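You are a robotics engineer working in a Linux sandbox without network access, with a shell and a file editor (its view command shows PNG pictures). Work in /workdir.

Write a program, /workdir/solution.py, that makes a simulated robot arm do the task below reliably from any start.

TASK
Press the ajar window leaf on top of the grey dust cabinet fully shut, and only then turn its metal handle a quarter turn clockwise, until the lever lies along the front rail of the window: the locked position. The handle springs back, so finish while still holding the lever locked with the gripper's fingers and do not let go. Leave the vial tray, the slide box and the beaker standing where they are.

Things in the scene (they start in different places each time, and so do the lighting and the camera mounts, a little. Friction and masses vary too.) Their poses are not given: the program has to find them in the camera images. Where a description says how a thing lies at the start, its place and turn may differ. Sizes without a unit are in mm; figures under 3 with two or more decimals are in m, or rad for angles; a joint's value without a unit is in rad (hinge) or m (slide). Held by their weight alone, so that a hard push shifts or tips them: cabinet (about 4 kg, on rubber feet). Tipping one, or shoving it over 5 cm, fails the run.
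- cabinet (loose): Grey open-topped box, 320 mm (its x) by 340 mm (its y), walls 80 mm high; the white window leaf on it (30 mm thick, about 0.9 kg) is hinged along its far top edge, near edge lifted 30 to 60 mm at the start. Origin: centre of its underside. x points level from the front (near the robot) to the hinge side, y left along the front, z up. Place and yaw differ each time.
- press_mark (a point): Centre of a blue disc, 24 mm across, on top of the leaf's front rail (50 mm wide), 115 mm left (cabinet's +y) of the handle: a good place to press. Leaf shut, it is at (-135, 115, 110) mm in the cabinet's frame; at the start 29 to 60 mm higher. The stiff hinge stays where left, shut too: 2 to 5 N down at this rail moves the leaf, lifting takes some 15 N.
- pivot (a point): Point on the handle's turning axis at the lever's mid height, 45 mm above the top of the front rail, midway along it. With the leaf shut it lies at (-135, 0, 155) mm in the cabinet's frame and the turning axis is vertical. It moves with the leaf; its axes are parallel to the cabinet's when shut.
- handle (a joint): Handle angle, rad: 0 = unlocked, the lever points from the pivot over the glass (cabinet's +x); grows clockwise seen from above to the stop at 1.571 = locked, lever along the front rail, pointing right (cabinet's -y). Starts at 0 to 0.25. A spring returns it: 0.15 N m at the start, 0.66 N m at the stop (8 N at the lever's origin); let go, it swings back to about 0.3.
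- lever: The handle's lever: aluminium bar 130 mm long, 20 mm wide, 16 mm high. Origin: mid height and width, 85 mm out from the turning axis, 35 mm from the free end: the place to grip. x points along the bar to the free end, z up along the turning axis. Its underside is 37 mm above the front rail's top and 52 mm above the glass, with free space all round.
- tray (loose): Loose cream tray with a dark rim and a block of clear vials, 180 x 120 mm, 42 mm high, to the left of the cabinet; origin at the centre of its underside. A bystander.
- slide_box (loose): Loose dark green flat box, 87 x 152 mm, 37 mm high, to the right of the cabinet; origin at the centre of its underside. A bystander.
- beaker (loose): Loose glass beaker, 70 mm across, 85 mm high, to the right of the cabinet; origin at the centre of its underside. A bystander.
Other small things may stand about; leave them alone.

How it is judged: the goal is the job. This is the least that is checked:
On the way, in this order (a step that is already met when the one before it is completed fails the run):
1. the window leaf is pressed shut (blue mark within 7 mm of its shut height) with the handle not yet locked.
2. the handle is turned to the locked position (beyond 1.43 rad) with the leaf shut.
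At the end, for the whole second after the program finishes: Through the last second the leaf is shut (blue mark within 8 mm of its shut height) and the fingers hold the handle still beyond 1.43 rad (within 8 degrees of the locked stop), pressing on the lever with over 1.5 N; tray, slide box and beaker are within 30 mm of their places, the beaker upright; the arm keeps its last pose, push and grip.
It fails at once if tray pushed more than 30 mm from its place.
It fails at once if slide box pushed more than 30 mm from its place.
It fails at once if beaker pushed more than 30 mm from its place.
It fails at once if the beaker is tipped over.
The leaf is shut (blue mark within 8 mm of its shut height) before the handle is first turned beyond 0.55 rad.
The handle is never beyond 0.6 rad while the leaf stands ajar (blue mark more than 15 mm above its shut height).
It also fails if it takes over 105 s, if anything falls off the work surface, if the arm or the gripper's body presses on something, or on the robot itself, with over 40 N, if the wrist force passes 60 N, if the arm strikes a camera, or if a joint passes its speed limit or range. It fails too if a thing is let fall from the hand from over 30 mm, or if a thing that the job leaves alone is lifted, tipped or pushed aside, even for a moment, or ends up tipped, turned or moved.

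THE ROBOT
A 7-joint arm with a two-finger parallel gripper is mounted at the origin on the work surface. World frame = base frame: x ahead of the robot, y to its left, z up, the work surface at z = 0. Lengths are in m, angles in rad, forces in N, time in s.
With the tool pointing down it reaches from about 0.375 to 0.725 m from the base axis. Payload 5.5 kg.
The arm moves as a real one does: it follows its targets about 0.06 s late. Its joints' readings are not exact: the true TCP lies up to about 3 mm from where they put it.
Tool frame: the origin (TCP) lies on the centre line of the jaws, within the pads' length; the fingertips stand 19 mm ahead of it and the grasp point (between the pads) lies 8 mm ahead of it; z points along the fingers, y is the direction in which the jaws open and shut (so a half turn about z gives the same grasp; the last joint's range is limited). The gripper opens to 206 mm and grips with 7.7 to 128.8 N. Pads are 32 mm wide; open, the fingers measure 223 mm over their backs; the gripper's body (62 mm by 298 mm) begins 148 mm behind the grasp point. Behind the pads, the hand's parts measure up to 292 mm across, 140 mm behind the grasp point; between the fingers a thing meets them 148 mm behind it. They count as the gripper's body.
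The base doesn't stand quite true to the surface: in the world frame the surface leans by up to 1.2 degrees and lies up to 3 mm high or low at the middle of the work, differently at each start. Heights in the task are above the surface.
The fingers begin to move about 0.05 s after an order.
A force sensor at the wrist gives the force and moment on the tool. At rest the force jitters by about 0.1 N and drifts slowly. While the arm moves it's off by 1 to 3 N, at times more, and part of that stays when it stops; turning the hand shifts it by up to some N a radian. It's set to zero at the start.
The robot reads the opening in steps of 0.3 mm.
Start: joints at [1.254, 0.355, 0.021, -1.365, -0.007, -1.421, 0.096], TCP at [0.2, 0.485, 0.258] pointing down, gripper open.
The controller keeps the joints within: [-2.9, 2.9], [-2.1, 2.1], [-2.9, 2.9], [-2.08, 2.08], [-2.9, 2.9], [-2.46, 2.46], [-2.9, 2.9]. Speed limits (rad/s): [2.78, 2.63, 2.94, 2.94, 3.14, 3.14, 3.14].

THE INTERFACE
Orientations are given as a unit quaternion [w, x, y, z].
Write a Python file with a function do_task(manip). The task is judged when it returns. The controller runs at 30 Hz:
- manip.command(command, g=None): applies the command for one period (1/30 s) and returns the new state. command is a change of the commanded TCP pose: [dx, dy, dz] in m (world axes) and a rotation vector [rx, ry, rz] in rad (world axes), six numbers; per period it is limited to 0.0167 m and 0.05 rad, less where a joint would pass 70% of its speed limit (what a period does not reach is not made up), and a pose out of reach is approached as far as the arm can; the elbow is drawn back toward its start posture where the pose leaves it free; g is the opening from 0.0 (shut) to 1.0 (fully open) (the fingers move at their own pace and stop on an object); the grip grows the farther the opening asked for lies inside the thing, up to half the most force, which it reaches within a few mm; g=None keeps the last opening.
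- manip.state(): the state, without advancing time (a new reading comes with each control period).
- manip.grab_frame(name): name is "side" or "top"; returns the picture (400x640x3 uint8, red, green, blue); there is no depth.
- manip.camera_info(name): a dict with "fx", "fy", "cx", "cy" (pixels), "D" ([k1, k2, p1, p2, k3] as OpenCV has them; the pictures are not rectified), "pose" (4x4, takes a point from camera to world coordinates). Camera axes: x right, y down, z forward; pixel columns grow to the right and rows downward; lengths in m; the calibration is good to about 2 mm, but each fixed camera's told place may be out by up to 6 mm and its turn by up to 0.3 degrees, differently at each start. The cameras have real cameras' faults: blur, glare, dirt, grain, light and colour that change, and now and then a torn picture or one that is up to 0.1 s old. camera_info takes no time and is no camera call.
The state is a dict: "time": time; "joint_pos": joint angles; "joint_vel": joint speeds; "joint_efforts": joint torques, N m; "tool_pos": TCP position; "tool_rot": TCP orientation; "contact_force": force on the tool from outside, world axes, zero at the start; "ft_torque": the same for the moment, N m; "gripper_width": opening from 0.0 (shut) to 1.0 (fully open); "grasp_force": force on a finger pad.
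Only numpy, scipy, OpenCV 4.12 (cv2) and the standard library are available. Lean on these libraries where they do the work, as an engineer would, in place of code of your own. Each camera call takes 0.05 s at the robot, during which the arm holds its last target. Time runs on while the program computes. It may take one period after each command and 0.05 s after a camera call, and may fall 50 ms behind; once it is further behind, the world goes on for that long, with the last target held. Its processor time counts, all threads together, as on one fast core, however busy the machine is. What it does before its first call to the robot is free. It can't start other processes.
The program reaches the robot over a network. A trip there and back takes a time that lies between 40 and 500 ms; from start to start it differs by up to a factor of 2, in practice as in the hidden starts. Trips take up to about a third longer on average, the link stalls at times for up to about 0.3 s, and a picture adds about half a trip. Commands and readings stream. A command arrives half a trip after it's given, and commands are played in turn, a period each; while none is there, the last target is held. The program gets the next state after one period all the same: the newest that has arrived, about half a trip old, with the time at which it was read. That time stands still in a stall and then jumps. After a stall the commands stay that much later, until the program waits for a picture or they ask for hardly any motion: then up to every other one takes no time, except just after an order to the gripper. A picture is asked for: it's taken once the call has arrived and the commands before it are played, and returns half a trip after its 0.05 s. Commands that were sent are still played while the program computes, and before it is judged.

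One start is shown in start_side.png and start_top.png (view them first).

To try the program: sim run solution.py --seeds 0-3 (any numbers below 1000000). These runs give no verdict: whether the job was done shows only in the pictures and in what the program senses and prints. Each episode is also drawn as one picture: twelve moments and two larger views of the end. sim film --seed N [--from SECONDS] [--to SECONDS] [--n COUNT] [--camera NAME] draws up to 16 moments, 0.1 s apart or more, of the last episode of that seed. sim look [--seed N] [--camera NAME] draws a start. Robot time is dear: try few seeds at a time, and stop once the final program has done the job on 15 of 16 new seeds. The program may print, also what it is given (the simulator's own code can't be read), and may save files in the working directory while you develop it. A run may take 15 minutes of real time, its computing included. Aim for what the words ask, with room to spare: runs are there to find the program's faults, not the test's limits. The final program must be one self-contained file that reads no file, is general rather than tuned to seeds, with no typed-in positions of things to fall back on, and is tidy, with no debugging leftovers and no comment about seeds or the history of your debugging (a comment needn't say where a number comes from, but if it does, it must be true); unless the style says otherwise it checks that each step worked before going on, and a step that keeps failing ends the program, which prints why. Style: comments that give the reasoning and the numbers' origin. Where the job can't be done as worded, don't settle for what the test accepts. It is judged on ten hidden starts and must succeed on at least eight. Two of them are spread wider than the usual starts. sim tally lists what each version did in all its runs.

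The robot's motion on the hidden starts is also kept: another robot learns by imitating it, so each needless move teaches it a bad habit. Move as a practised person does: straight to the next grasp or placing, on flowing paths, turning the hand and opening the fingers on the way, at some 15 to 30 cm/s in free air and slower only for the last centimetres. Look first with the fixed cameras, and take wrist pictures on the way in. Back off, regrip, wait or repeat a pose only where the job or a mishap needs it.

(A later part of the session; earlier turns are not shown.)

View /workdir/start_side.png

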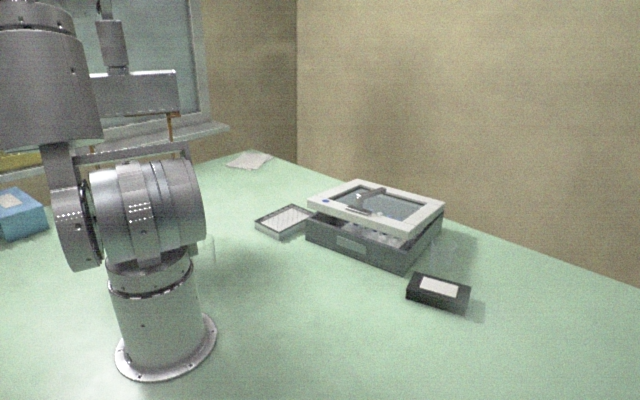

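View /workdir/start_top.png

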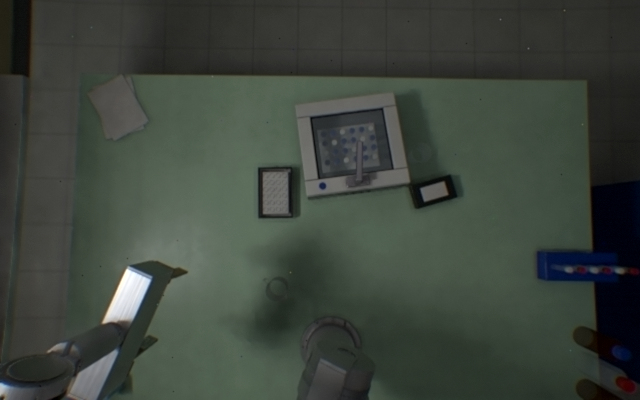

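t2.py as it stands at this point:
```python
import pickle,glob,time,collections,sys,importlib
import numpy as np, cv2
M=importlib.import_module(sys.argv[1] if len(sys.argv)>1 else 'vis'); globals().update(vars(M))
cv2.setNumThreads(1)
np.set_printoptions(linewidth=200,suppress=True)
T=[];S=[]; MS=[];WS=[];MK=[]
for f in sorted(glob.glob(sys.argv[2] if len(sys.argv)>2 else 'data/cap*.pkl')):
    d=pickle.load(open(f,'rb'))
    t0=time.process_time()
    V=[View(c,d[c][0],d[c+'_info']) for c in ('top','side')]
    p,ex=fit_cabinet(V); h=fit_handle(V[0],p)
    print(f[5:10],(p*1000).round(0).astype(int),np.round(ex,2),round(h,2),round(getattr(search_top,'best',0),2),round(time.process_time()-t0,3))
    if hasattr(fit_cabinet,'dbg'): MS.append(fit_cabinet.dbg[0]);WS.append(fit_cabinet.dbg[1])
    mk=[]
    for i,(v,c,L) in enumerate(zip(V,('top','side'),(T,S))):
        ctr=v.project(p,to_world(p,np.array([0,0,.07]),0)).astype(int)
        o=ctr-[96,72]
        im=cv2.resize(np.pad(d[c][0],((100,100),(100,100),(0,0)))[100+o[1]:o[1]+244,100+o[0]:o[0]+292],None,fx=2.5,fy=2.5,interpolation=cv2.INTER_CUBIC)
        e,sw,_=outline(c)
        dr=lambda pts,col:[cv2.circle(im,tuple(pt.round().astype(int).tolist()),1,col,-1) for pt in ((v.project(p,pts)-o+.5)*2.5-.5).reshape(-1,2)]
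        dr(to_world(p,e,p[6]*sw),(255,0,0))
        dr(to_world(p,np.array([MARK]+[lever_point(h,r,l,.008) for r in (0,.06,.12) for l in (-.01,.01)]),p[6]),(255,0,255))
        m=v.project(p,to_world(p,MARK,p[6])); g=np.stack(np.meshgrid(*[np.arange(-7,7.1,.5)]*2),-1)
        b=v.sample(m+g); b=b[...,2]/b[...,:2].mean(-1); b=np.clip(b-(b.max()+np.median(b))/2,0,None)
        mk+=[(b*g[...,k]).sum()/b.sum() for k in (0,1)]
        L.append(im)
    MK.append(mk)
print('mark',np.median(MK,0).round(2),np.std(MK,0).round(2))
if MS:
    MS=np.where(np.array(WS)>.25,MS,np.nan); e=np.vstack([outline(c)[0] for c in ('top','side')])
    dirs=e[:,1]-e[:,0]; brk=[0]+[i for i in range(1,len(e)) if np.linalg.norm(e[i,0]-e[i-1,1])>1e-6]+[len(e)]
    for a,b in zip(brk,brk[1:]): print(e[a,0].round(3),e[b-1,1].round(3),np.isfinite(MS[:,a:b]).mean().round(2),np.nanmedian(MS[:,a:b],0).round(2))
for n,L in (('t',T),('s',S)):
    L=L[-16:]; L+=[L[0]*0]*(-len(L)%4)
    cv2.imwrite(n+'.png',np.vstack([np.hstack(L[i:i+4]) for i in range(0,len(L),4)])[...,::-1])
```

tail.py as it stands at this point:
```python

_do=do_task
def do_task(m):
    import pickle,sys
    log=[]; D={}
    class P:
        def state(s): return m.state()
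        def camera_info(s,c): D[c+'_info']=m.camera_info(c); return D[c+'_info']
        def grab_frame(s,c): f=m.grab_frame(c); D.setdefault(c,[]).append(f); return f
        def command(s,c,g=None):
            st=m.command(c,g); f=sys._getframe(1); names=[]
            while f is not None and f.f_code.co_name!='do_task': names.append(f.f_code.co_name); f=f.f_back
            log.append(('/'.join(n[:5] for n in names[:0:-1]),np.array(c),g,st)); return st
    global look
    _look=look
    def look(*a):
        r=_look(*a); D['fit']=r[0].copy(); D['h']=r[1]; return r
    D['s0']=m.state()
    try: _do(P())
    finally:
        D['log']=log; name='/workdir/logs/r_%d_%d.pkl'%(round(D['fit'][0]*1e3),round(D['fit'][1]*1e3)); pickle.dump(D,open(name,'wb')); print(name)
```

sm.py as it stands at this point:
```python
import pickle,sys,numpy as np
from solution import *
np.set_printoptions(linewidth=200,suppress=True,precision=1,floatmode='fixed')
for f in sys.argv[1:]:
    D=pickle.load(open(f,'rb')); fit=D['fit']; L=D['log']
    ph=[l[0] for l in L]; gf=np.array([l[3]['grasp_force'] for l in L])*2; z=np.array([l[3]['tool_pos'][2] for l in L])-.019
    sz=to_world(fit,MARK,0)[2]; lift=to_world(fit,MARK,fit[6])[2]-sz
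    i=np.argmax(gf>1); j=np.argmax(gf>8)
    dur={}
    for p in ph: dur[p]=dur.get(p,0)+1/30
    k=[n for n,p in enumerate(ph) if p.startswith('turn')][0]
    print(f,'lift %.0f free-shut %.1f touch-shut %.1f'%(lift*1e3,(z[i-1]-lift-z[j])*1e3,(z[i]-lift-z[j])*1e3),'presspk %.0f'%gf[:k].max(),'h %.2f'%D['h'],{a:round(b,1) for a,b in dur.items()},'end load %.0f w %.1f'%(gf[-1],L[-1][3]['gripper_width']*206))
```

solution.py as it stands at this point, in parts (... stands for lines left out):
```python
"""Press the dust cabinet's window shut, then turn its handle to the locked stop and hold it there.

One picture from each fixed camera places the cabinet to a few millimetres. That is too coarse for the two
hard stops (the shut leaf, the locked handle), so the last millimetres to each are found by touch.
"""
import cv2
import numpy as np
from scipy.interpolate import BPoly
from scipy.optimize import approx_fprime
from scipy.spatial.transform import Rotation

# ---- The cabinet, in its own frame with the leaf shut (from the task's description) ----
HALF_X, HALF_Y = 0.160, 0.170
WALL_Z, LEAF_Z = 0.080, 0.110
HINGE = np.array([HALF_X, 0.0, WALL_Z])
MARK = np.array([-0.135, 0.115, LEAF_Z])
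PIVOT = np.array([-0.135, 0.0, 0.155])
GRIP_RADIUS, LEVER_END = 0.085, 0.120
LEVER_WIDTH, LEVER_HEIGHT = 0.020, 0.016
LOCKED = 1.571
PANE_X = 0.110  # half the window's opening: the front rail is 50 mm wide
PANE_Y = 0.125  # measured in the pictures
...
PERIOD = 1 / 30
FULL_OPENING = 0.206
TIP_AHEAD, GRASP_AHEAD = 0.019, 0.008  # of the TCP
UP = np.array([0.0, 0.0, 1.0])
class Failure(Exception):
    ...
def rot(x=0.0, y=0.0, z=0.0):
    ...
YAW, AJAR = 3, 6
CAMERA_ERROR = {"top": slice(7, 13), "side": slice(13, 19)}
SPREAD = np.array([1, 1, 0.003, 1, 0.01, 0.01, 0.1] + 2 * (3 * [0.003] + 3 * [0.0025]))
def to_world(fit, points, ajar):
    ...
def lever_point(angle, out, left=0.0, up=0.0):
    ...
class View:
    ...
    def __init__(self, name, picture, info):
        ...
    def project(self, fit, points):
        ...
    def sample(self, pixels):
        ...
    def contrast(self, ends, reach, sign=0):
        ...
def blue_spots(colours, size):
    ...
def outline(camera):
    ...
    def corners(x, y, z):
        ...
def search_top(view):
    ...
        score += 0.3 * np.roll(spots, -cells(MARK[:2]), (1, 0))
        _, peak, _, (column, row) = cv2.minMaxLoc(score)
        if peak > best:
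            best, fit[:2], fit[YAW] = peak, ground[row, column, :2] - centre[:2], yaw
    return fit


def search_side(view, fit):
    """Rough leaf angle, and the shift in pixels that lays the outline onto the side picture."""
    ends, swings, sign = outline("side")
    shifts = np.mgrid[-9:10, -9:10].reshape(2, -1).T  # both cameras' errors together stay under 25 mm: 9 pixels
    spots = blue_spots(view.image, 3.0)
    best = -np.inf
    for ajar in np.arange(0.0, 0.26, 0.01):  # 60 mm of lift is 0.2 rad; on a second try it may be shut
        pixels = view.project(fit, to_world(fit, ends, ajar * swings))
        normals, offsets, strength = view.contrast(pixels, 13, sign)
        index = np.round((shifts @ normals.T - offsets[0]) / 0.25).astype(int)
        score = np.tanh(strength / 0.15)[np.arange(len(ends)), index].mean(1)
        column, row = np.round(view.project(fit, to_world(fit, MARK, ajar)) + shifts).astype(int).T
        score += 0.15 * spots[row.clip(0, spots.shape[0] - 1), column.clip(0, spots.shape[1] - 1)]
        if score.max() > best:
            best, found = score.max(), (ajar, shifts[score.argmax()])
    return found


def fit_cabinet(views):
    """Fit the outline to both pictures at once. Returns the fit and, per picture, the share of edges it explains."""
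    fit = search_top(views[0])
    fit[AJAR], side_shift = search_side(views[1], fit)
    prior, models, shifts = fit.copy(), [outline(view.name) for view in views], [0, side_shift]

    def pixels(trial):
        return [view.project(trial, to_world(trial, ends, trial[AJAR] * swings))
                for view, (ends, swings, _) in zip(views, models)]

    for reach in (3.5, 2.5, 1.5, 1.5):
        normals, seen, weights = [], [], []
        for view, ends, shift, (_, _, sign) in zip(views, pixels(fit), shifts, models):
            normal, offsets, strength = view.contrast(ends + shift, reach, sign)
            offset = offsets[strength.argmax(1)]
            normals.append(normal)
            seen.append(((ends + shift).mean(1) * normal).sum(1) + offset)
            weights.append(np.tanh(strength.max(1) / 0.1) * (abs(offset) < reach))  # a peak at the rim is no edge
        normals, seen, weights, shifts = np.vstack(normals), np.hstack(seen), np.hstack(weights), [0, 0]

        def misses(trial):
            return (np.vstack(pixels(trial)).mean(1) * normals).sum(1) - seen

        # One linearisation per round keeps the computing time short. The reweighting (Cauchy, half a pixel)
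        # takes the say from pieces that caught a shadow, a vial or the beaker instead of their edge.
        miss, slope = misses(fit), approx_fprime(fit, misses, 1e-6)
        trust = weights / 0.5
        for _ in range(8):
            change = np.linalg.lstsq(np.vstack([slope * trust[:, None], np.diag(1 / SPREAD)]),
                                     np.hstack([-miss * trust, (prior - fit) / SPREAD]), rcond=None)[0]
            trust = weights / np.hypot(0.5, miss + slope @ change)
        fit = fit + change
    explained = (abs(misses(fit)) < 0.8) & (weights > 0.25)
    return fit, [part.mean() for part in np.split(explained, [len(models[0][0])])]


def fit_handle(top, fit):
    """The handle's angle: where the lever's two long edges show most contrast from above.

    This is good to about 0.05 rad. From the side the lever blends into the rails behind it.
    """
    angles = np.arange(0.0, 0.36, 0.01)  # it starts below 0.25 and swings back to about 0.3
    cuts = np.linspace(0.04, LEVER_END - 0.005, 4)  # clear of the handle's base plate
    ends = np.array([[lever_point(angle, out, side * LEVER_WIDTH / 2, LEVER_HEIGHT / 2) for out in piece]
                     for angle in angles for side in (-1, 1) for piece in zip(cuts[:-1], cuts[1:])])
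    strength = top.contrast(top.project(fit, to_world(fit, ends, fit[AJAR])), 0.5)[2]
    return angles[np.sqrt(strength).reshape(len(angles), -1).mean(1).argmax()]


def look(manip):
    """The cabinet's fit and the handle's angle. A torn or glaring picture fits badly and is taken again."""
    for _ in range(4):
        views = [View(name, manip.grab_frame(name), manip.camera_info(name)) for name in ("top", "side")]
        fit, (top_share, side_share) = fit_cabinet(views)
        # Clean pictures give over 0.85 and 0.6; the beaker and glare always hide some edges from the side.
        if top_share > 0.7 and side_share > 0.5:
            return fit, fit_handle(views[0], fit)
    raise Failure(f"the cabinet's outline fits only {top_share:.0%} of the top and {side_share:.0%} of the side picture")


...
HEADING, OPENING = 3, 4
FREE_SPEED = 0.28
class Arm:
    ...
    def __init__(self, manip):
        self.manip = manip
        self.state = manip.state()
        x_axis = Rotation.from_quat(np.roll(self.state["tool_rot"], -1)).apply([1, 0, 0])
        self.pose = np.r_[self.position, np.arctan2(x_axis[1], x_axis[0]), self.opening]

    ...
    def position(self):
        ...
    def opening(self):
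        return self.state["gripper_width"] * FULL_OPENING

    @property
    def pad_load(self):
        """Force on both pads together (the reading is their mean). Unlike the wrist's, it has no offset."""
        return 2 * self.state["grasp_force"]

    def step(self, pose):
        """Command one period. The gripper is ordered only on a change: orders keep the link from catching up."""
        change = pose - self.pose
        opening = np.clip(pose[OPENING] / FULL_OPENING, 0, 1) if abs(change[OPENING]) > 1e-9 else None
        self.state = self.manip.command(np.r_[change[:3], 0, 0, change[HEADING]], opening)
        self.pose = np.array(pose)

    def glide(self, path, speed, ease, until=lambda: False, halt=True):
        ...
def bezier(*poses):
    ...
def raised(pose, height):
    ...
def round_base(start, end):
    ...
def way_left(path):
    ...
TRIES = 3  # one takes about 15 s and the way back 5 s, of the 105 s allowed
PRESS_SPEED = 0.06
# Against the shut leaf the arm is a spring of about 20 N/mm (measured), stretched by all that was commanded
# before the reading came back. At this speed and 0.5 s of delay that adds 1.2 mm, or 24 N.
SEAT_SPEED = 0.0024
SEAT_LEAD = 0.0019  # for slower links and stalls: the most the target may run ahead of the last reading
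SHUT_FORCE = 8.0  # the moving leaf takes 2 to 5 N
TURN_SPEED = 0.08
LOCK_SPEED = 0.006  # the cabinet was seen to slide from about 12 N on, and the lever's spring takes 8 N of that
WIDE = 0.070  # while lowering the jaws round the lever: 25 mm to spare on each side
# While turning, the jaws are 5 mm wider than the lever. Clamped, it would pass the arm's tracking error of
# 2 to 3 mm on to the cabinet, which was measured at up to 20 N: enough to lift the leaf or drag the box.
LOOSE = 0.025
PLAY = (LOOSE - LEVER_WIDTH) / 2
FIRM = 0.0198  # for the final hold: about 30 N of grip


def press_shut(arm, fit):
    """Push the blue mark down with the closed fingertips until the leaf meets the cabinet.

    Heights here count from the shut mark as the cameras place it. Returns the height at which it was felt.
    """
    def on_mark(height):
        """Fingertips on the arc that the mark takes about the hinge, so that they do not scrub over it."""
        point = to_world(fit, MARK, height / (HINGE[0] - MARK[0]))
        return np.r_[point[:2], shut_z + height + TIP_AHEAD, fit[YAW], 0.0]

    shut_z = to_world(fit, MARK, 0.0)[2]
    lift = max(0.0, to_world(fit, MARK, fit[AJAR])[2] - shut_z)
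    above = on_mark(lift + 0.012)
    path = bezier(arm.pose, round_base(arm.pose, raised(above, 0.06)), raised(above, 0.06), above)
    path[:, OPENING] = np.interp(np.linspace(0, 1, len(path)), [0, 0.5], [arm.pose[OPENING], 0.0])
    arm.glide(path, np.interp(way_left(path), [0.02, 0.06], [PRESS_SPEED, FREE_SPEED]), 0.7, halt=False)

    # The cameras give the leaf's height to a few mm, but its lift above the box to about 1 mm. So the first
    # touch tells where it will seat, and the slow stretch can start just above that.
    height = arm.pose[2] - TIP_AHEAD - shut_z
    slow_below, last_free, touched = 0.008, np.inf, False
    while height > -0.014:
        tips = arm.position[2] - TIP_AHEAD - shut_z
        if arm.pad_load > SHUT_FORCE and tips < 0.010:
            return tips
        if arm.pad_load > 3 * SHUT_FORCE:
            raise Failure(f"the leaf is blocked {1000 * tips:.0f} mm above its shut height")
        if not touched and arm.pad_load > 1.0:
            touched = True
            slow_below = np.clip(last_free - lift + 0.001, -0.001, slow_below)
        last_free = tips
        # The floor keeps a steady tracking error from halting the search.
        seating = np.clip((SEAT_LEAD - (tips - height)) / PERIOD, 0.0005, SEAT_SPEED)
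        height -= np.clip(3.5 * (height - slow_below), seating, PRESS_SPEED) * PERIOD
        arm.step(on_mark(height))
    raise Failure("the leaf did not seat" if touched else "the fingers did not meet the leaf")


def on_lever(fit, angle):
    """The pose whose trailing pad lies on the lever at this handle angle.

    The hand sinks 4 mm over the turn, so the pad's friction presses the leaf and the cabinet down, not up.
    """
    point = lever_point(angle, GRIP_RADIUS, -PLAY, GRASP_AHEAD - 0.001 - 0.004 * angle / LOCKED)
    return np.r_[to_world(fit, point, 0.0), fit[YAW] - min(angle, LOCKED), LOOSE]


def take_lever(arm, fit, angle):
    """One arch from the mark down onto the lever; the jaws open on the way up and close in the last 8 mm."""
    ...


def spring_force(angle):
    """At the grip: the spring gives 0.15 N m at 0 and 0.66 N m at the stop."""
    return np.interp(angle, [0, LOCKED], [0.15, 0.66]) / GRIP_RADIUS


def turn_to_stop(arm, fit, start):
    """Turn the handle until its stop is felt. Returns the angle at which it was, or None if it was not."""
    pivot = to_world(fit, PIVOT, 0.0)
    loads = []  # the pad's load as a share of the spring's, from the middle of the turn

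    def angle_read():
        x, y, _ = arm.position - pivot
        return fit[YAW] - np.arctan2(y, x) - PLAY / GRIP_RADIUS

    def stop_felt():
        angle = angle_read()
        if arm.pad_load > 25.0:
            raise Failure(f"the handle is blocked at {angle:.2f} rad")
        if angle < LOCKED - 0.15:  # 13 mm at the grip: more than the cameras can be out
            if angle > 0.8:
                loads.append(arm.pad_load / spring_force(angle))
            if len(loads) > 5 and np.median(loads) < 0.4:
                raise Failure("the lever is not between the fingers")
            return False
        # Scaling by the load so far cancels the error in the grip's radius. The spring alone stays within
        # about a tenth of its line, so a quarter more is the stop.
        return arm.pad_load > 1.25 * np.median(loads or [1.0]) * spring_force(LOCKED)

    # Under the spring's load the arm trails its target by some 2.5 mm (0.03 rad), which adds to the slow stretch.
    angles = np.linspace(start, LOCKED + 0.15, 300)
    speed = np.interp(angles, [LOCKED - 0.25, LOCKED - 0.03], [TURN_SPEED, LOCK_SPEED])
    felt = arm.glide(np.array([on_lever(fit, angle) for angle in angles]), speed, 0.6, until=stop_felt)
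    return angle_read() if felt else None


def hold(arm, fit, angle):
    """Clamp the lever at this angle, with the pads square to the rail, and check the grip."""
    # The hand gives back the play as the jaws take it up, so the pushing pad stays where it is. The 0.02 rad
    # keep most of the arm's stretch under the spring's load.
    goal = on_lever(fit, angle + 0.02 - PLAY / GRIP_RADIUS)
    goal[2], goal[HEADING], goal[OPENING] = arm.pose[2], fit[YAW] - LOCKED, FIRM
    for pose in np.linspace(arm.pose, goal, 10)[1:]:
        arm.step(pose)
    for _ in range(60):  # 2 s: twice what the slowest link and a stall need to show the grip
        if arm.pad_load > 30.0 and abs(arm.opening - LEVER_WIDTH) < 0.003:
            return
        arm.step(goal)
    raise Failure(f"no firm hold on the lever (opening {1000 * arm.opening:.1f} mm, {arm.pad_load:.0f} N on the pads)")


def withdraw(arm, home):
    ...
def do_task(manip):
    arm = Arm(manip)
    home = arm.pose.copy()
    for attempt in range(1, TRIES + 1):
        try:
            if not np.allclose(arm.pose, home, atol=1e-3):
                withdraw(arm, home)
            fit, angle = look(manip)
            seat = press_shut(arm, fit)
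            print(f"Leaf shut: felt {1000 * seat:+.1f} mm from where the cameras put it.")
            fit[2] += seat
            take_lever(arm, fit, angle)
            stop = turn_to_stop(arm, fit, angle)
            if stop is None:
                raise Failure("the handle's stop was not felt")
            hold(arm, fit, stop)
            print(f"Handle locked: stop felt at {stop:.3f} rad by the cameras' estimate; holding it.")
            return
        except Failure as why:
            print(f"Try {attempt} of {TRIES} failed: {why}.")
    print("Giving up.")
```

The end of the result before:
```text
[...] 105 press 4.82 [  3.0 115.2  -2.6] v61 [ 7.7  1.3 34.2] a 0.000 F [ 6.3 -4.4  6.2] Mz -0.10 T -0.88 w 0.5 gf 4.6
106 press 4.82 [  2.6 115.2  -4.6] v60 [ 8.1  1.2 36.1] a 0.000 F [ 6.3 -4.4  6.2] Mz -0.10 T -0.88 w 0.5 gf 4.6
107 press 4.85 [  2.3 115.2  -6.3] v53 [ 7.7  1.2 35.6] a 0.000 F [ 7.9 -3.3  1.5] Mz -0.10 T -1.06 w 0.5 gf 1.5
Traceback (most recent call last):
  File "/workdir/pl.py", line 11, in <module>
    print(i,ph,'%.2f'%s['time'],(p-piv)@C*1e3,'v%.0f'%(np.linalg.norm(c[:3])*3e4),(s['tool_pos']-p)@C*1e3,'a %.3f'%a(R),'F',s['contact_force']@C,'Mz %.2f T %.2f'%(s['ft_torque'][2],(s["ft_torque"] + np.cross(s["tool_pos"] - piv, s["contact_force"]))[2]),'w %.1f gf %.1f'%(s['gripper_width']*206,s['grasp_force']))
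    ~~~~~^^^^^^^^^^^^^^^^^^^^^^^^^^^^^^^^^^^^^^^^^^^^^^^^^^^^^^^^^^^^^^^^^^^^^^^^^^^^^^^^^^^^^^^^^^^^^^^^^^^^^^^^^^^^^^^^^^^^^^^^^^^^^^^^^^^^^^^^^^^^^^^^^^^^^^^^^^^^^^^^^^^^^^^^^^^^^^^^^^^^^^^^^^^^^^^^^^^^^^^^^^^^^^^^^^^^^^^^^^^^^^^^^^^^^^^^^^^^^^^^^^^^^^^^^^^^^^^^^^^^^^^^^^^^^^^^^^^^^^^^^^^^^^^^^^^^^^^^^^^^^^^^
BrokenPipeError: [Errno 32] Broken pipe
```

```bash
cd /workdir; python3 - <<'E'
s=open('solution.py').read()
def rep(a,b):
    global s
    assert s.count(a)==1,(s.count(a),a); s=s.replace(a,b)
def between(a,b,new):
    global s
    i=s.index(a); j=s.index(b,i) if b else len(s); s=s[:i]+new+s[j:]
rep('import cv2\n','from collections import deque\n\nimport cv2\n')
rep('from scipy.spatial','from scipy.signal import find_peaks\nfrom scipy.spatial')
between('def search_side','    prior, models','''def search_side(view, fit):
    """The three likeliest leaf angles, each with the shift in pixels that lays the outline onto the side picture.

    There are several because the box's rim looks much like the lower edge of a leaf that is nearly shut.
    """
    ends, swings, sign = outline("side")
    shifts = np.mgrid[-9:10, -9:10].reshape(2, -1).T  # both cameras' errors together stay under 25 mm: 9 pixels
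    spots = blue_spots(view.image, 3.0)
    angles = np.arange(0.0, 0.26, 0.01)  # 60 mm of lift is 0.2 rad; on a second try the leaf may be shut
    scores = []
    for ajar in angles:
        pixels = view.project(fit, to_world(fit, ends, ajar * swings))
        normals, offsets, strength = view.contrast(pixels, 13, sign)
        index = np.round((shifts @ normals.T - offsets[0]) / 0.25).astype(int)
        mark = view.project(fit, to_world(fit, MARK, ajar)) + shifts
        scores.append(np.tanh(strength / 0.15)[np.arange(len(ends)), index].mean(1)
                      + 0.15 * map_coordinates(spots, mark.T[::-1], order=1))
    best = np.max(scores, axis=1)
    peaks = find_peaks(np.pad(best, 1), distance=3)[0] - 1
    return [(angles[i], shifts[scores[i].argmax()]) for i in sorted(peaks, key=lambda i: -best[i])[:3]]


def refine(views, rough, ajar, side_shift):
    """Fit the outline to both pictures at once. Returns the fit and, per picture, the share of edges it explains."""
    fit = rough.copy()
    fit[AJAR] = ajar
''')
rep('from scipy.optimize','from scipy.ndimage import map_coordinates\nfrom scipy.optimize')
rep('def fit_handle','''def fit_cabinet(views):
    """Of the fits that start from the likeliest guesses, the one that explains most edges."""
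    top, side = views
    rough = search_top(top)
    return max((refine(views, rough, *guess) for guess in search_side(side, rough)), key=lambda found: sum(found[1]))


def fit_handle''')
rep("    This is good to about 0.05 rad. From the side the lever blends into the rails behind it.",
    "    This is good to about 0.1 rad. From the side the lever blends into the rails behind it. The result is\n    kept a little inside the range of 0 to 0.25, so that even a wrong one is no more than 19 mm off at the grip.")
rep("np.arange(0.0, 0.36, 0.01)  # it starts below 0.25 and swings back to about 0.3","np.arange(0.0, 0.31, 0.01)")
rep("return angles[np.sqrt(strength).reshape(len(angles), -1).mean(1).argmax()]","return np.clip(angles[np.sqrt(strength).reshape(len(angles), -1).mean(1).argmax()], 0.03, 0.22)")
between("        # Clean pictures give","\n\n\n# ====",'''        # Sample pictures gave over 0.9 and 0.6; the beaker and glare always hide some edges from the side.
        # A displaced picture can fit well, but only with a larger camera error than the task allows.
        cameras_agree = max(abs(fit / SPREAD)[part].max() for part in CAMERA_ERROR.values()) < 2.5
        if top_share > 0.7 and side_share > 0.45 and cameras_agree:
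            return fit, fit_handle(views[0], fit)
    raise Failure(f"the cabinet was not found (its outline fits {top_share:.0%} of the top and {side_share:.0%} of "
                  f"the side picture, and the cameras {'agree' if cameras_agree else 'disagree'})")''')
rep("        x_axis = Rotation","        self.recent_loads = deque([0.0] * 3, maxlen=3)\n        x_axis = Rotation")
rep('''    def step(self, pose):''','''    @property
    def steady_load(self):
        """The pad load without the one-reading spikes of a tap."""
        return np.median(self.recent_loads)

    def step(self, pose):''')
rep('''        self.state = self.manip.command(np.r_[change[:3], 0, 0, change[HEADING]], opening)
        self.pose = np.array(pose)
''','''        last_read = self.state["time"]
        self.state = self.manip.command(np.r_[change[:3], 0, 0, change[HEADING]], opening)
        self.pose = np.array(pose)
        if self.state["time"] > last_read:  # in a stall the same reading comes again
            self.recent_loads.append(self.pad_load)
''')
rep("WIDE = 0.070  # while lowering the jaws round the lever: 25 mm to spare on each side","WIDE = 0.080  # while lowering the jaws round the lever: 30 mm to spare on each side")
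rep('''        if arm.pad_load > SHUT_FORCE and tips < 0.010:
            return tips
        if arm.pad_load > 3 * SHUT_FORCE:''','''        if arm.steady_load > SHUT_FORCE and tips < 0.010:
            return tips
        if arm.steady_load > 2 * SHUT_FORCE:''')
rep("last_free - lift + 0.001, -0.001,","last_free - lift, -0.001,")
rep("    # touch tells where it will seat, and the slow stretch can start just above that.\n","    # touch tells where it will seat: the last free reading less the lift was measured to lie 2 to 5 mm above\n    # the seat, and that is where the slow stretch starts.\n")
rep('''    The hand sinks 4 mm over the turn, so the pad's friction presses the leaf and the cabinet down, not up.
    """
    point = lever_point(angle, GRIP_RADIUS, -PLAY, GRASP_AHEAD - 0.001 - 0.004 * angle / LOCKED)''','''    The hand sinks a few mm over the turn, most near the stop, so that the pad's friction presses the leaf
    and the cabinet down rather than up.
    """
    sunk = np.interp(angle, [0, LOCKED - 0.12, LOCKED + STOP_WINDOW], [0.0, 0.003, 0.010])
    point = lever_point(angle, GRIP_RADIUS, -PLAY, GRASP_AHEAD - sunk)''')
rep("LOCK_SPEED = 0.006 ","STOP_WINDOW = 0.15  # rad to either side of the expected stop; 13 mm at the grip, more than the cameras can be out\nLOCK_SPEED = 0.006 ")
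between("def turn_to_stop","def hold",'''def turn_to_stop(arm, fit, start):
    """Turn the handle until its stop is felt. Returns whether it was, and the hand's angle about the pivot."""
    pivot = to_world(fit, PIVOT, 0.0)
    shares = []  # the pad's load as a share of the spring's, from the middle of the turn

    def angle_read():
        x, y, _ = arm.position - pivot
        return fit[YAW] - np.arctan2(y, x) - PLAY / GRIP_RADIUS

    def stop_felt():
        angle = angle_read()
        if angle > LOCKED - STOP_WINDOW:
            # Scaling by the load so far cancels the error in the grip's radius. The spring alone was measured
            # to stay within about a tenth of its line, so a quarter more is the stop.
            return arm.steady_load > 1.25 * np.median(shares or [1.0]) * spring_force(LOCKED)
        if angle > 0.8:
            shares.append(arm.steady_load / spring_force(angle))
        if len(shares) > 5 and np.median(shares) < 0.4:
            raise Failure("the lever is not between the fingers")
        if angle > start + 0.1 and arm.steady_load > spring_force(angle) + 8.0:
            raise Failure(f"the handle is blocked at {angle:.2f} rad")
        return False

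    # Under the spring's load the arm trails its target by some 2.5 mm (0.03 rad), which adds to the slow stretch.
    angles = np.linspace(start, LOCKED + STOP_WINDOW, 300)
    speed = np.interp(angles, [LOCKED - 0.25, LOCKED - 0.03], [TURN_SPEED, LOCK_SPEED])
    felt = arm.glide(np.array([on_lever(fit, angle) for angle in angles]), speed, 0.6, until=stop_felt)
    return felt, angle_read()


''')
rep("= arm.pose[2], fit[YAW] - LOCKED, FIRM","= arm.pose[2] - 0.0005, fit[YAW] - LOCKED, FIRM")
rep('''    # keep most of the arm's stretch under the spring's load.''','''    # keep most of the arm's stretch under the spring's load, and half a mm down keeps it leaning on the leaf.''')
between("            stop = turn_to_stop","            return\n",'''            felt, angle = turn_to_stop(arm, fit, angle)
            # Without a stop the lever still pushed back all the way, so the cabinet must have slid. Another
            # try would only drag it further; clamping it square to the rail is the best there is.
            hold(arm, fit, angle)
            if felt:
                print(f"Handle locked and held: its stop was felt at {angle:.3f} rad by the cameras' estimate.")
            else:
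                print(f"Handle held at {angle:.3f} rad, but NOT confirmed locked: its stop was not felt.")
''')
open('solution.py','w').write(s)
E
OMP_NUM_THREADS=1 python3 t2.py solution | cut -c1-150
cat > stress.py <<'E'
import pickle,glob,numpy as np,cv2
from solution import *
from multiprocessing import Pool
cv2.setNumThreads(1)
def deg(im,k,rng,ctr):
    im=im.astype(np.float32)
    if k=='noise': im=im*.6+rng.normal(0,9,im.shape)
    if k=='blur': im=cv2.GaussianBlur(im,(0,0),1.3)
    if k=='bright': im=im*1.45
    if k=='dark': im=im*.3+rng.normal(0,2.5,im.shape)
    if k=='glare':
        y,x=np.mgrid[:400,:640]; c=ctr+rng.normal(0,30,2); im=im+170*np.exp(-((x-c[0])**2+(y-c[1])**2)/2/35**2)[...,None]
    if k=='occl': im[:,:int(ctr[0]-35)]=im[:,:int(ctr[0]-35)].mean()*.6
    if k=='tear': r=int(ctr[1]+rng.uniform(-70,40)); im[r:]=np.roll(im[r:],rng.choice([-12,-6,6,12]),1)
    return im.clip(0,255).astype(np.uint8)
def one(f):
    d=pickle.load(open(f,'rb')); rng=np.random.default_rng(abs(hash(f))%1000); out={}
    V=[View(c,d[c][0],d[c+'_info']) for c in ('top','side')]; p,_=fit_cabinet(V); h=fit_handle(V[0],p)
    for k in 'noise blur bright dark glare occl tear'.split():
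        W=[View(v.name,deg(d[v.name][0],k,rng,v.project(p,p[:3]+[0,0,.1])) if k not in('occl','tear') or v.name==('side' if k=='occl' or len(f)%2+int(f[9])%2==1 else 'top') else d[v.name][0],d[v.name+'_info']) for v in V]
        q,(a,b)=fit_cabinet(W); ok=a>.7 and b>.45 and abs(q/SPREAD)[7:].max()<2.5
        e=(to_world(q,PIVOT,0)-to_world(p,PIVOT,0))*1e3
        out[k]=(ok,np.hypot(*e[:2]),e[2],(q[6]-p[6])*295,(q[3]-p[3]),fit_handle(W[0],q)-h,a,b)
    return out
if __name__=='__main__':
    R=Pool(4).map(one,sorted(glob.glob('data/cap*.pkl')))
    np.set_printoptions(precision=2,suppress=True,linewidth=200)
    for k in R[0]:
        A=np.array([r[k] for r in R]); g=A[A[:,0]>0]
        print(k,'accepted',len(g),'max |xy z lift yaw h|',abs(g[:,1:6]).max(0),'lift max+',g[:,3].max().round(1),'min shares',A[:,6:].min(0))
E
OMP_NUM_THREADS=1 python3 stress.py
```

```text
cap00 [ 554 -144   -1 -245   10    3  187   -1   -1   -1    0    1    0    1    1    2    0   -2    0] [0.97 0.85] 0.12 0 0.81
cap01 [717  59  -5 226  -1  10 114   1  -3   3  -3  -2   0  -1   3   2   2  -1   2] [1.   0.87] 0.15 0 0.94
cap02 [ 603  -42    1 -205   10   -3  195    0    1   -1    1    1    0    0   -1    0   -1    0    0] [0.97 0.89] 0.19 0 0.971
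cap03 [ 692   19   -1 -111   16   -7  140   -1    0    2   -1   -1    0    1    0   -1   -1    2    0] [1.   0.67] 0.13 0 0.904
cap04 [576  28   0  38  -2 -11 122   0   1  -2   0   0   0   0  -1   2   1   0  -1] [0.95 0.87] 0.18 0 0.896
cap05 [ 600    4    0 -212   -1   10  199    1    0    0    0   -1    1   -1    0    0    0    0    0] [0.97 0.85] 0.22 0 0.726
cap06 [ 689 -127    1  -60    0    9  107    1    1    0    1   -1    0   -1   -1   -1   -1    1    1] [1.   0.89] 0.08 0 0.913
cap07 [ 593   15    1 -135   11   -6  200    0    1    0    1    1    0    0   -1   -1   -2    0   -1] [0.97 0.85] 0.22 0 0.834
cap08 [589  -3   0 142  -4   7 126   0  -1  -2  -1   0   0   0   1   2   1  -1   0] [0.97 0.87] 0.12 0 0.838
cap09 [635  23  -3 138   0   8 136  -2   1   0   1   1   0   2  -1   2   1  -2  -2] [1.   0.74] 0.18 0 0.708
cap10 [ 673  221    1 -162   -9  -11  145   -2    1    0    1    1    1    2   -1   -1    0    1   -2] [1.  0.8] 0.21 0 0.79
cap11 [ 617  -34    1 -233   -6    1  164    2    0    0    0   -2    0   -2    0   -1    0    1    1] [0.97 0.7 ] 0.16 0 0.9
cap12 [ 625   18    0 -177    7   14  116    0    2    1    1    0    0    0   -2   -1   -1    0   -1] [0.97 0.8 ] 0.16 0 0.809
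cap13 [ 626  155   -1 -119    6    5  159   -1    0   -1    0    1    0    1    0    2    1   -2    0] [1.   0.78] 0.03 0 0.888
cap14 [ 628  176   -1 -232   10   -3  140    0    0   -1   -1    0   -1    0    0    2    1   -1    1] [1.   0.81] 0.04 0 0.763
cap15 [670  65   0 186  -4 -12 124   0  -1  -1  -1   0   0   0   1   0   1   1   0] [1.  0.8] 0.16 0 0.756
mark [ 0.22 -0.25  0.03 -0.06] [0.27 0.19 0.15 0.12]
noise accepted 16 max |xy z lift yaw h| [1.02 0.92 0.93 0.   0.08] lift max+ 0.7 min shares [0.95 0.69]
blur accepted 16 max |xy z lift yaw h| [2.89 1.11 3.61 0.   0.12] lift max+ 3.6 min shares [0.92 0.57]
bright accepted 14 max |xy z lift yaw h| [7.18 1.12 1.16 0.   0.1 ] lift max+ 0.6 min shares [0.62 0.57]
dark accepted 16 max |xy z lift yaw h| [0.82 0.71 0.6  0.   0.1 ] lift max+ 0.6 min shares [0.97 0.69]
glare accepted 15 max |xy z lift yaw h| [4.43 1.5  1.86 0.   0.18] lift max+ 0.9 min shares [0.57 0.54]
occl accepted 16 max |xy z lift yaw h| [1.33 0.84 1.83 0.   0.  ] lift max+ 1.4 min shares [0.95 0.48]
tear accepted 9 max |xy z lift yaw h| [28.62  5.29  3.17  0.    0.03] lift max+ 3.2 min shares [0.57 0.43]
```

```bash
cd /workdir; cat > cap2.py <<'E'
import numpy as np, pickle
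def do_task(m):
    F={c:[m.grab_frame(c) for i in range(25)] for c in ('top','side')}
    pickle.dump(F,open('/workdir/data/many.pkl','wb'))
E
sim run cap2.py --seeds 12 | head -1; python3 - <<'E'
import pickle,numpy as np,cv2
F=pickle.load(open('data/many.pkl','rb'))
for c in F:
    A=np.array(F[c]).astype(np.float32).mean(3); A=np.array([cv2.GaussianBlur(a/a.mean(),(0,0),1) for a in A]); med=np.median(A,0)
    d=abs(A-med).mean(2); print(c,(d.max(1)*100).round(1))
    i=d.max(1).argmax(); cv2.imwrite(f'tear_{c}.png',np.hstack([F[c][i][...,::-1],np.dstack([(abs(A[i]-med)*800).clip(0,255).astype(np.uint8)]*3)]))
cv2.imwrite('v.png',np.vstack([cv2.imread(f'tear_{c}.png') for c in F]))
E
```

View /workdir/v.png

```text
seed 12: ran (31.27 s)
top [0.3 0.3 0.3 0.3 0.3 0.2 0.3 0.3 0.3 0.3 0.3 0.4 0.4 0.4 0.3 0.3 0.3 0.2
 0.3 0.3 0.2 0.3 0.4 0.4 0.3]
side [15.6 14.2 12.3 11.  15.3  9.9  8.2 11.9 11.1 12.6 11.2 12.2 15.1 12.3
  9.8  8.7 15.7 11.3 10.2 10.1 12.1 14.7 12.2  9.2 15.3]
```

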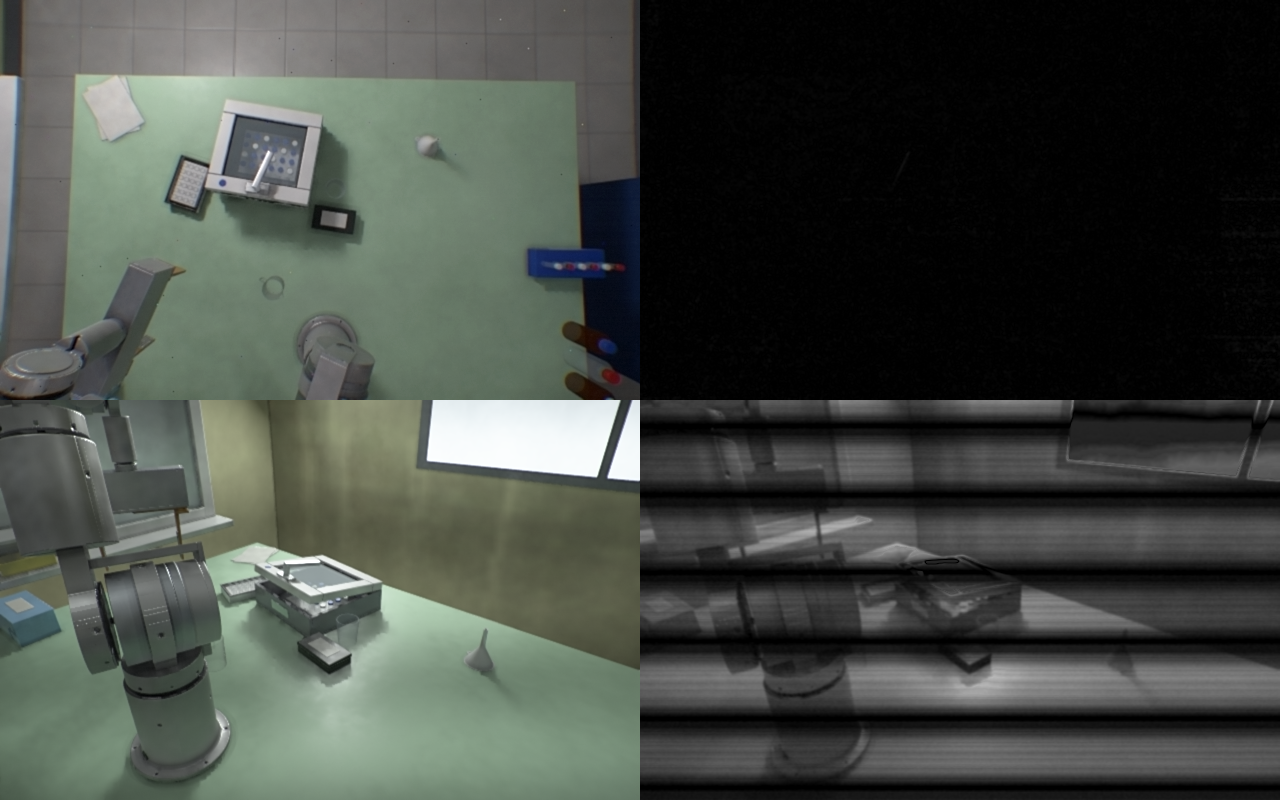

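```bash
cd /workdir; sed -i 's/^    try: _do(P())$/    try:\n        _do(P())\n        for i in range(45): log.append(("after",np.zeros(6),None,m.command(np.zeros(6))))/' tail.py
cat >> sm.py <<'E'
    C=rot(z=fit[3]); piv=to_world(fit,PIVOT,0); T=lambda s:(s["ft_torque"] + np.cross(s["tool_pos"] - piv, s["contact_force"]))[2]
    n=ph.index('hold'); a=ph.index('after')
    for nm,i in (('pre',n-12),('det',n),('ret',a),('end',-1)):
        s=L[i][3]; print('    ',nm,(s['tool_pos']-piv)@C*1e3,'F',s['contact_force']@C,'Mz %.2f T %.2f load %.1f'%(s['ft_torque'][2],T(s),2*s['grasp_force']))
E
sed -i 's/j=np.argmax(gf>8)/j=np.argmax((gf>8)\&(z-sz<.01))/' sm.py
rm logs/r_*; cat solution.py tail.py > dev.py; sim run dev.py --seeds 20-23 | grep -v drawn; python3 sm.py logs/r_*
```

```text
seed 20: ran (19.37 s, 0.19 s of it while the program computed)
  peaks (forces smoothed over 0.04 s; joint_speed as a share of its limit): {'wrist_N': 29.7, 'joint_speed': 0.25}
  printed:
    Leaf shut: felt -0.8 mm from where the cameras put it.
    Handle locked and held: its stop was felt at 1.582 rad by the cameras' estimate.
    /workdir/logs/r_628_17.pkl
seed 21: ran (17.82 s, 0.27 s of it while the program computed)
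  peaks (forces smoothed over 0.04 s; joint_speed as a share of its limit): {'wrist_N': 35.49, 'joint_speed': 0.27}
  printed:
    Leaf shut: felt -0.5 mm from where the cameras put it.
    Handle locked and held: its stop was felt at 1.591 rad by the cameras' estimate.
    /workdir/logs/r_666_67.pkl
seed 22: ran (18.87 s, 0.17 s of it while the program computed)
  peaks (forces smoothed over 0.04 s; joint_speed as a share of its limit): {'wrist_N': 29.71, 'joint_speed': 0.24}
  printed:
    Leaf shut: felt -1.9 mm from where the cameras put it.
    Handle locked and held: its stop was felt at 1.564 rad by the cameras' estimate.
    /workdir/logs/r_615_-148.pkl
seed 23: ran (18.67 s, 0.17 s of it while the program computed)
  peaks (forces smoothed over 0.04 s; joint_speed as a share of its limit): {'wrist_N': 33.68, 'joint_speed': 0.28}
  printed:
    Leaf shut: felt +0.7 mm from where the cameras put it.
    Handle locked and held: its stop was felt at 1.546 rad by the cameras' estimate.
    /workdir/logs/r_551_69.pkl
4 run
logs/r_551_69.pkl lift 46 free-shut 2.7 touch-shut 0.7 presspk 30 h 0.14 {'press/glide': 2.1, 'press': 4.5, 'take_/glide': 1.8, 'turn_/glide': 3.6, 'hold': 1.6, 'after': 1.5} end load 37 w 20.3
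     pre [  0.3 -85.3   3.6] F [ 0.3 -8.0  6.6] Mz -0.20 T -0.17 load 7.6
     det [ -0.4 -85.1   3.3] F [ 5.3 -8.8  8.0] Mz -0.14 T 0.32 load 12.8
     ret [  2.7 -85.5   1.2] F [ -7.6 -11.2  28.0] Mz 0.21 T -0.47 load 31.1
     end [  3.3 -85.4   1.3] F [ -6.7 -12.9  22.2] Mz 0.39 T -0.23 load 36.9
logs/r_615_-148.pkl lift 43 free-shut 1.4 touch-shut -0.4 presspk 29 h 0.03 {'press/glide': 2.9, 'press': 4.0, 'take_/glide': 1.7, 'turn_/glide': 3.8, 'hold': 1.6, 'after': 1.5} end load 22 w 20.1
     pre [ -0.0 -85.1  -1.1] F [8.5 2.6 6.7] Mz 0.19 T 0.91 load 6.7
     det [ -1.9 -85.3  -1.6] F [10.9  2.1  8.1] Mz 0.14 T 1.07 load 9.1
     ret [  1.9 -85.6  -2.9] F [ 1.3  8.3 17.3] Mz 0.57 T 0.70 load 30.7
     end [  1.1 -85.5  -2.9] F [ 7.5  3.6 12.7] Mz 0.28 T 0.92 load 22.5
logs/r_628_17.pkl lift 52 free-shut 5.4 touch-shut 0.8 presspk 29 h 0.05 {'press/glide': 2.4, 'press': 5.3, 'take_/glide': 1.7, 'turn_/glide': 3.9, 'hold': 1.4, 'after': 1.5} end load 32 w 20.1
     pre [ -1.9 -85.9   0.7] F [10.0 -9.0  5.2] Mz 0.20 T 1.08 load 6.8
     det [ -3.6 -85.8   0.2] F [12.6 -9.5  6.9] Mz 0.15 T 1.26 load 9.1
     ret [ -0.0 -85.6  -1.1] F [ 4.1 -5.6 25.4] Mz 0.53 T 0.88 load 31.6
     end [  0.1 -85.5  -0.9] F [ 6.2 -7.1 17.4] Mz 0.55 T 1.08 load 31.7
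logs/r_666_67.pkl lift 37 free-shut 1.4 touch-shut -0.8 presspk 22 h 0.03 {'press/glide': 2.4, 'press': 3.7, 'take_/glide': 1.7, 'turn_/glide': 4.1, 'hold': 1.0, 'after': 1.5} end load 45 w 20.3
     pre [ -2.7 -85.9   0.2] F [ 6.1 -5.0  6.1] Mz 0.06 T 0.60 load 7.4
     det [ -4.3 -85.7  -0.3] F [ 9.7 -5.2  6.6] Mz 0.01 T 0.87 load 10.8
     ret [ -1.1 -85.2  -0.9] F [-0.6 -3.4 14.6] Mz 0.40 T 0.35 load 31.0
     end [  0.2 -85.2  -1.2] F [-2.0 -5.0 26.5] Mz 0.75 T 0.57 load 45.0
```

```bash
cd /workdir; python3 - <<'E'
s=open('solution.py').read()
def rep(a,b):
    global s
    assert s.count(a)==1,(s.count(a),a); s=s.replace(a,b)
rep("FIRM = 0.0198  # for the final hold: about 30 N of grip","FIRM = 0.0193  # for the final hold: 0.7 mm inside the lever, which gives some 30 to 40 N of grip")
rep("[0.0, 0.003, 0.010]","[0.0, 0.003, 0.007]")
rep("= arm.pose[2] - 0.0005, fit[YAW]","= arm.pose[2], fit[YAW]")
rep('''The 0.02 rad
    # keep most of the arm's stretch under the spring's load, and half a mm down keeps it leaning on the leaf.
    goal = on_lever(fit, angle + 0.02 - PLAY''','''The 0.03 rad
    # are the arm's stretch under the spring's load; whatever was commanded beyond that is taken back.
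    goal = on_lever(fit, angle + 0.03 - PLAY''')
rep("last free reading less the lift was measured to lie 2 to 5 mm above","last free reading less the lift was measured to lie 1 to 5 mm above")
open('solution.py','w').write(s)
E
rm logs/r_*; cat solution.py tail.py > dev.py; sim run dev.py --seeds 24-25 | grep -v drawn; python3 sm.py logs/r_*
cat solution.py > fault.py; cat >> fault.py <<'E'

_tl=take_lever; _tt=turn_to_stop; N=[0]
def take_lever(arm,fit,angle):
    N[0]+=1
    if N[0]==1: fit[2]+=0.035   # first try passes over the lever
    _tl(arm,fit,angle)
E
sim run fault.py --seeds 26
```

```text
seed 24: ran (17.89 s, 0.17 s of it while the program computed)
  peaks (forces smoothed over 0.04 s; joint_speed as a share of its limit): {'wrist_N': 31.24, 'joint_speed': 0.25}
  printed:
    Leaf shut: felt +2.1 mm from where the cameras put it.
    Handle locked and held: its stop was felt at 1.538 rad by the cameras' estimate.
    /workdir/logs/r_671_-35.pkl
seed 25: ran (19.54 s, 0.17 s of it while the program computed)
  peaks (forces smoothed over 0.04 s; joint_speed as a share of its limit): {'wrist_N': 28.84, 'joint_speed': 0.24}
  printed:
    Leaf shut: felt -0.6 mm from where the cameras put it.
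    Handle locked and held: its stop was felt at 1.576 rad by the cameras' estimate.
    /workdir/logs/r_597_-204.pkl
2 run
logs/r_597_-204.pkl lift 47 free-shut 4.6 touch-shut -1.2 presspk 26 h 0.19 {'press/glide': 3.1, 'press': 5.1, 'take_/glide': 1.8, 'turn_/glide': 3.7, 'hold': 1.0, 'after': 1.5} end load 53 w 19.8
     pre [ -1.2 -85.8   1.1] F [ 7.4 -1.7  6.4] Mz 0.05 T 0.69 load 7.0
     det [ -3.0 -85.8   0.9] F [10.7 -2.3  6.3] Mz -0.06 T 0.87 load 10.3
     ret [ -1.4 -85.2   0.7] F [ 6.4  0.1 -0.4] Mz 0.14 T 0.68 load 52.6
     end [ -0.9 -85.3   0.4] F [ 3.0  3.1 12.5] Mz 0.46 T 0.72 load 52.7
logs/r_671_-35.pkl lift 30 free-shut 3.0 touch-shut 1.5 presspk 27 h 0.12 {'press/glide': 2.7, 'press': 4.1, 'take_/glide': 1.8, 'turn_/glide': 3.3, 'hold': 1.0, 'after': 1.5} end load 56 w 20.1
     pre [  1.9 -85.6   3.7] F [12.3 -1.9  5.6] Mz -0.20 T 0.84 load 9.2
     det [  0.2 -85.6   3.5] F [14.8 -0.8  8.0] Mz -0.06 T 1.20 load 11.3
     ret [  1.4 -85.1   3.3] F [ 8.6  0.0 -2.6] Mz 0.13 T 0.86 load 53.0
     end [  1.9 -85.2   2.9] F [ 4.8  1.7 13.5] Mz 0.43 T 0.84 load 55.6
seed 26: ran (33.4 s, 0.36 s of it while the program computed)
  peaks (forces smoothed over 0.04 s; joint_speed as a share of its limit): {'wrist_N': 35.69, 'joint_speed': 0.26}
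  printed:
    Leaf shut: felt -0.6 mm from where the cameras put it.
    Try 1 of 3 failed: the lever is not between the fingers.
    Leaf shut: felt -1.0 mm from where the cameras put it.
    Handle locked and held: its stop was felt at 1.583 rad by the cameras' estimate.
seed 26 drawn, picture: /workdir/pics/film_34_26.png
1 run
```

View /workdir/pics/film_34_26.png

```bash
cd /workdir; cat > mg.py <<'E'
import pickle,sys,numpy as np
from solution import *
for f in sys.argv[1:]:
    D=pickle.load(open(f,'rb')); fit=D['fit']; piv=to_world(fit,PIVOT,0)
    L=[l[3] for l in D['log'] if l[0].startswith(('turn','hold'))]
    a=np.array([fit[3]-np.arctan2(*(s['tool_pos']-piv)[1::-1])-PLAY/.085 for s in L]); ld=np.array([2*s['grasp_force'] for s in L]); n=a.argmax()+1
    T=np.array([(s["ft_torque"] + np.cross(s["tool_pos"] - piv, s["contact_force"]))[2] for s in L])
    sh=np.median((ld/spring_force(a))[:n][((a>.8)&(a<1.421))[:n]])
    g=np.arange(1.36,a.max(),.02); am=np.maximum.accumulate(a[:n])
    print(f,'share %.2f'%sh); print('  a',g.round(2)); print('  r',np.interp(g,am,ld[:n]/sh/7.76).round(2)); print('  T',np.interp(g,am,T[:n]).round(2))
E
python3 mg.py logs/r_*
```

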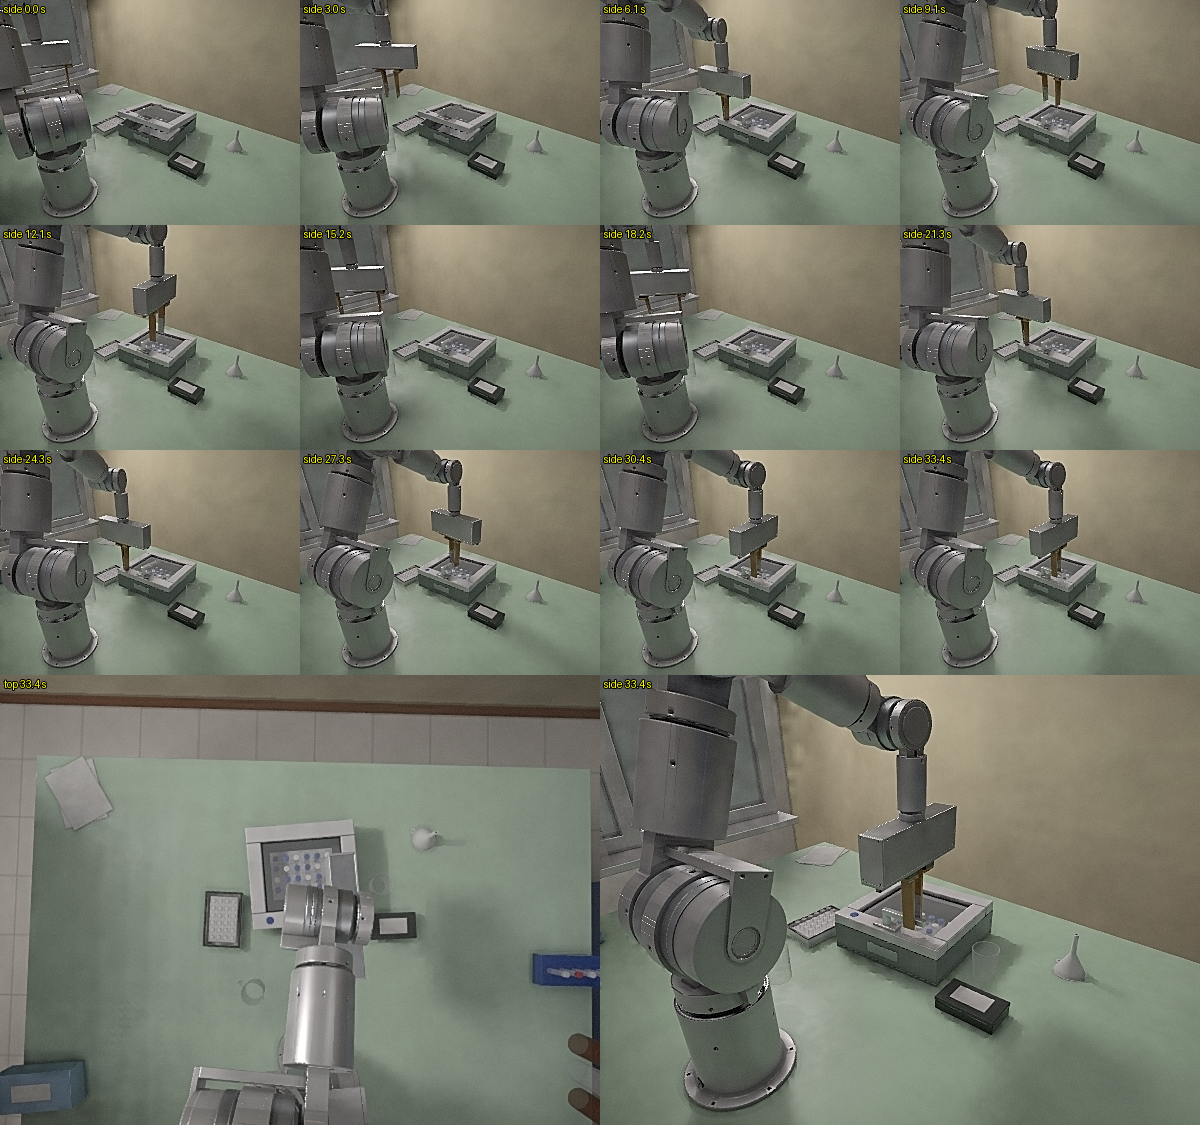

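```text
logs/r_597_-204.pkl share 0.90
  a [1.36 1.38 1.4  1.42 1.44 1.46 1.48 1.5  1.52 1.54 1.56 1.58]
  r [0.93 0.97 0.98 0.99 0.98 0.97 0.97 1.   1.   1.01 1.03 2.32]
  T [0.56 0.56 0.6  0.59 0.62 0.62 0.65 0.67 0.65 0.69 0.69 1.38]
logs/r_671_-35.pkl share 1.11
  a [1.36 1.38 1.4  1.42 1.44 1.46 1.48 1.5  1.52 1.54]
  r [0.91 0.92 0.93 0.94 0.94 0.97 1.   1.04 1.06 1.65]
  T [0.74 0.79 0.84 0.83 0.79 0.79 0.87 0.86 0.86 1.44]
```

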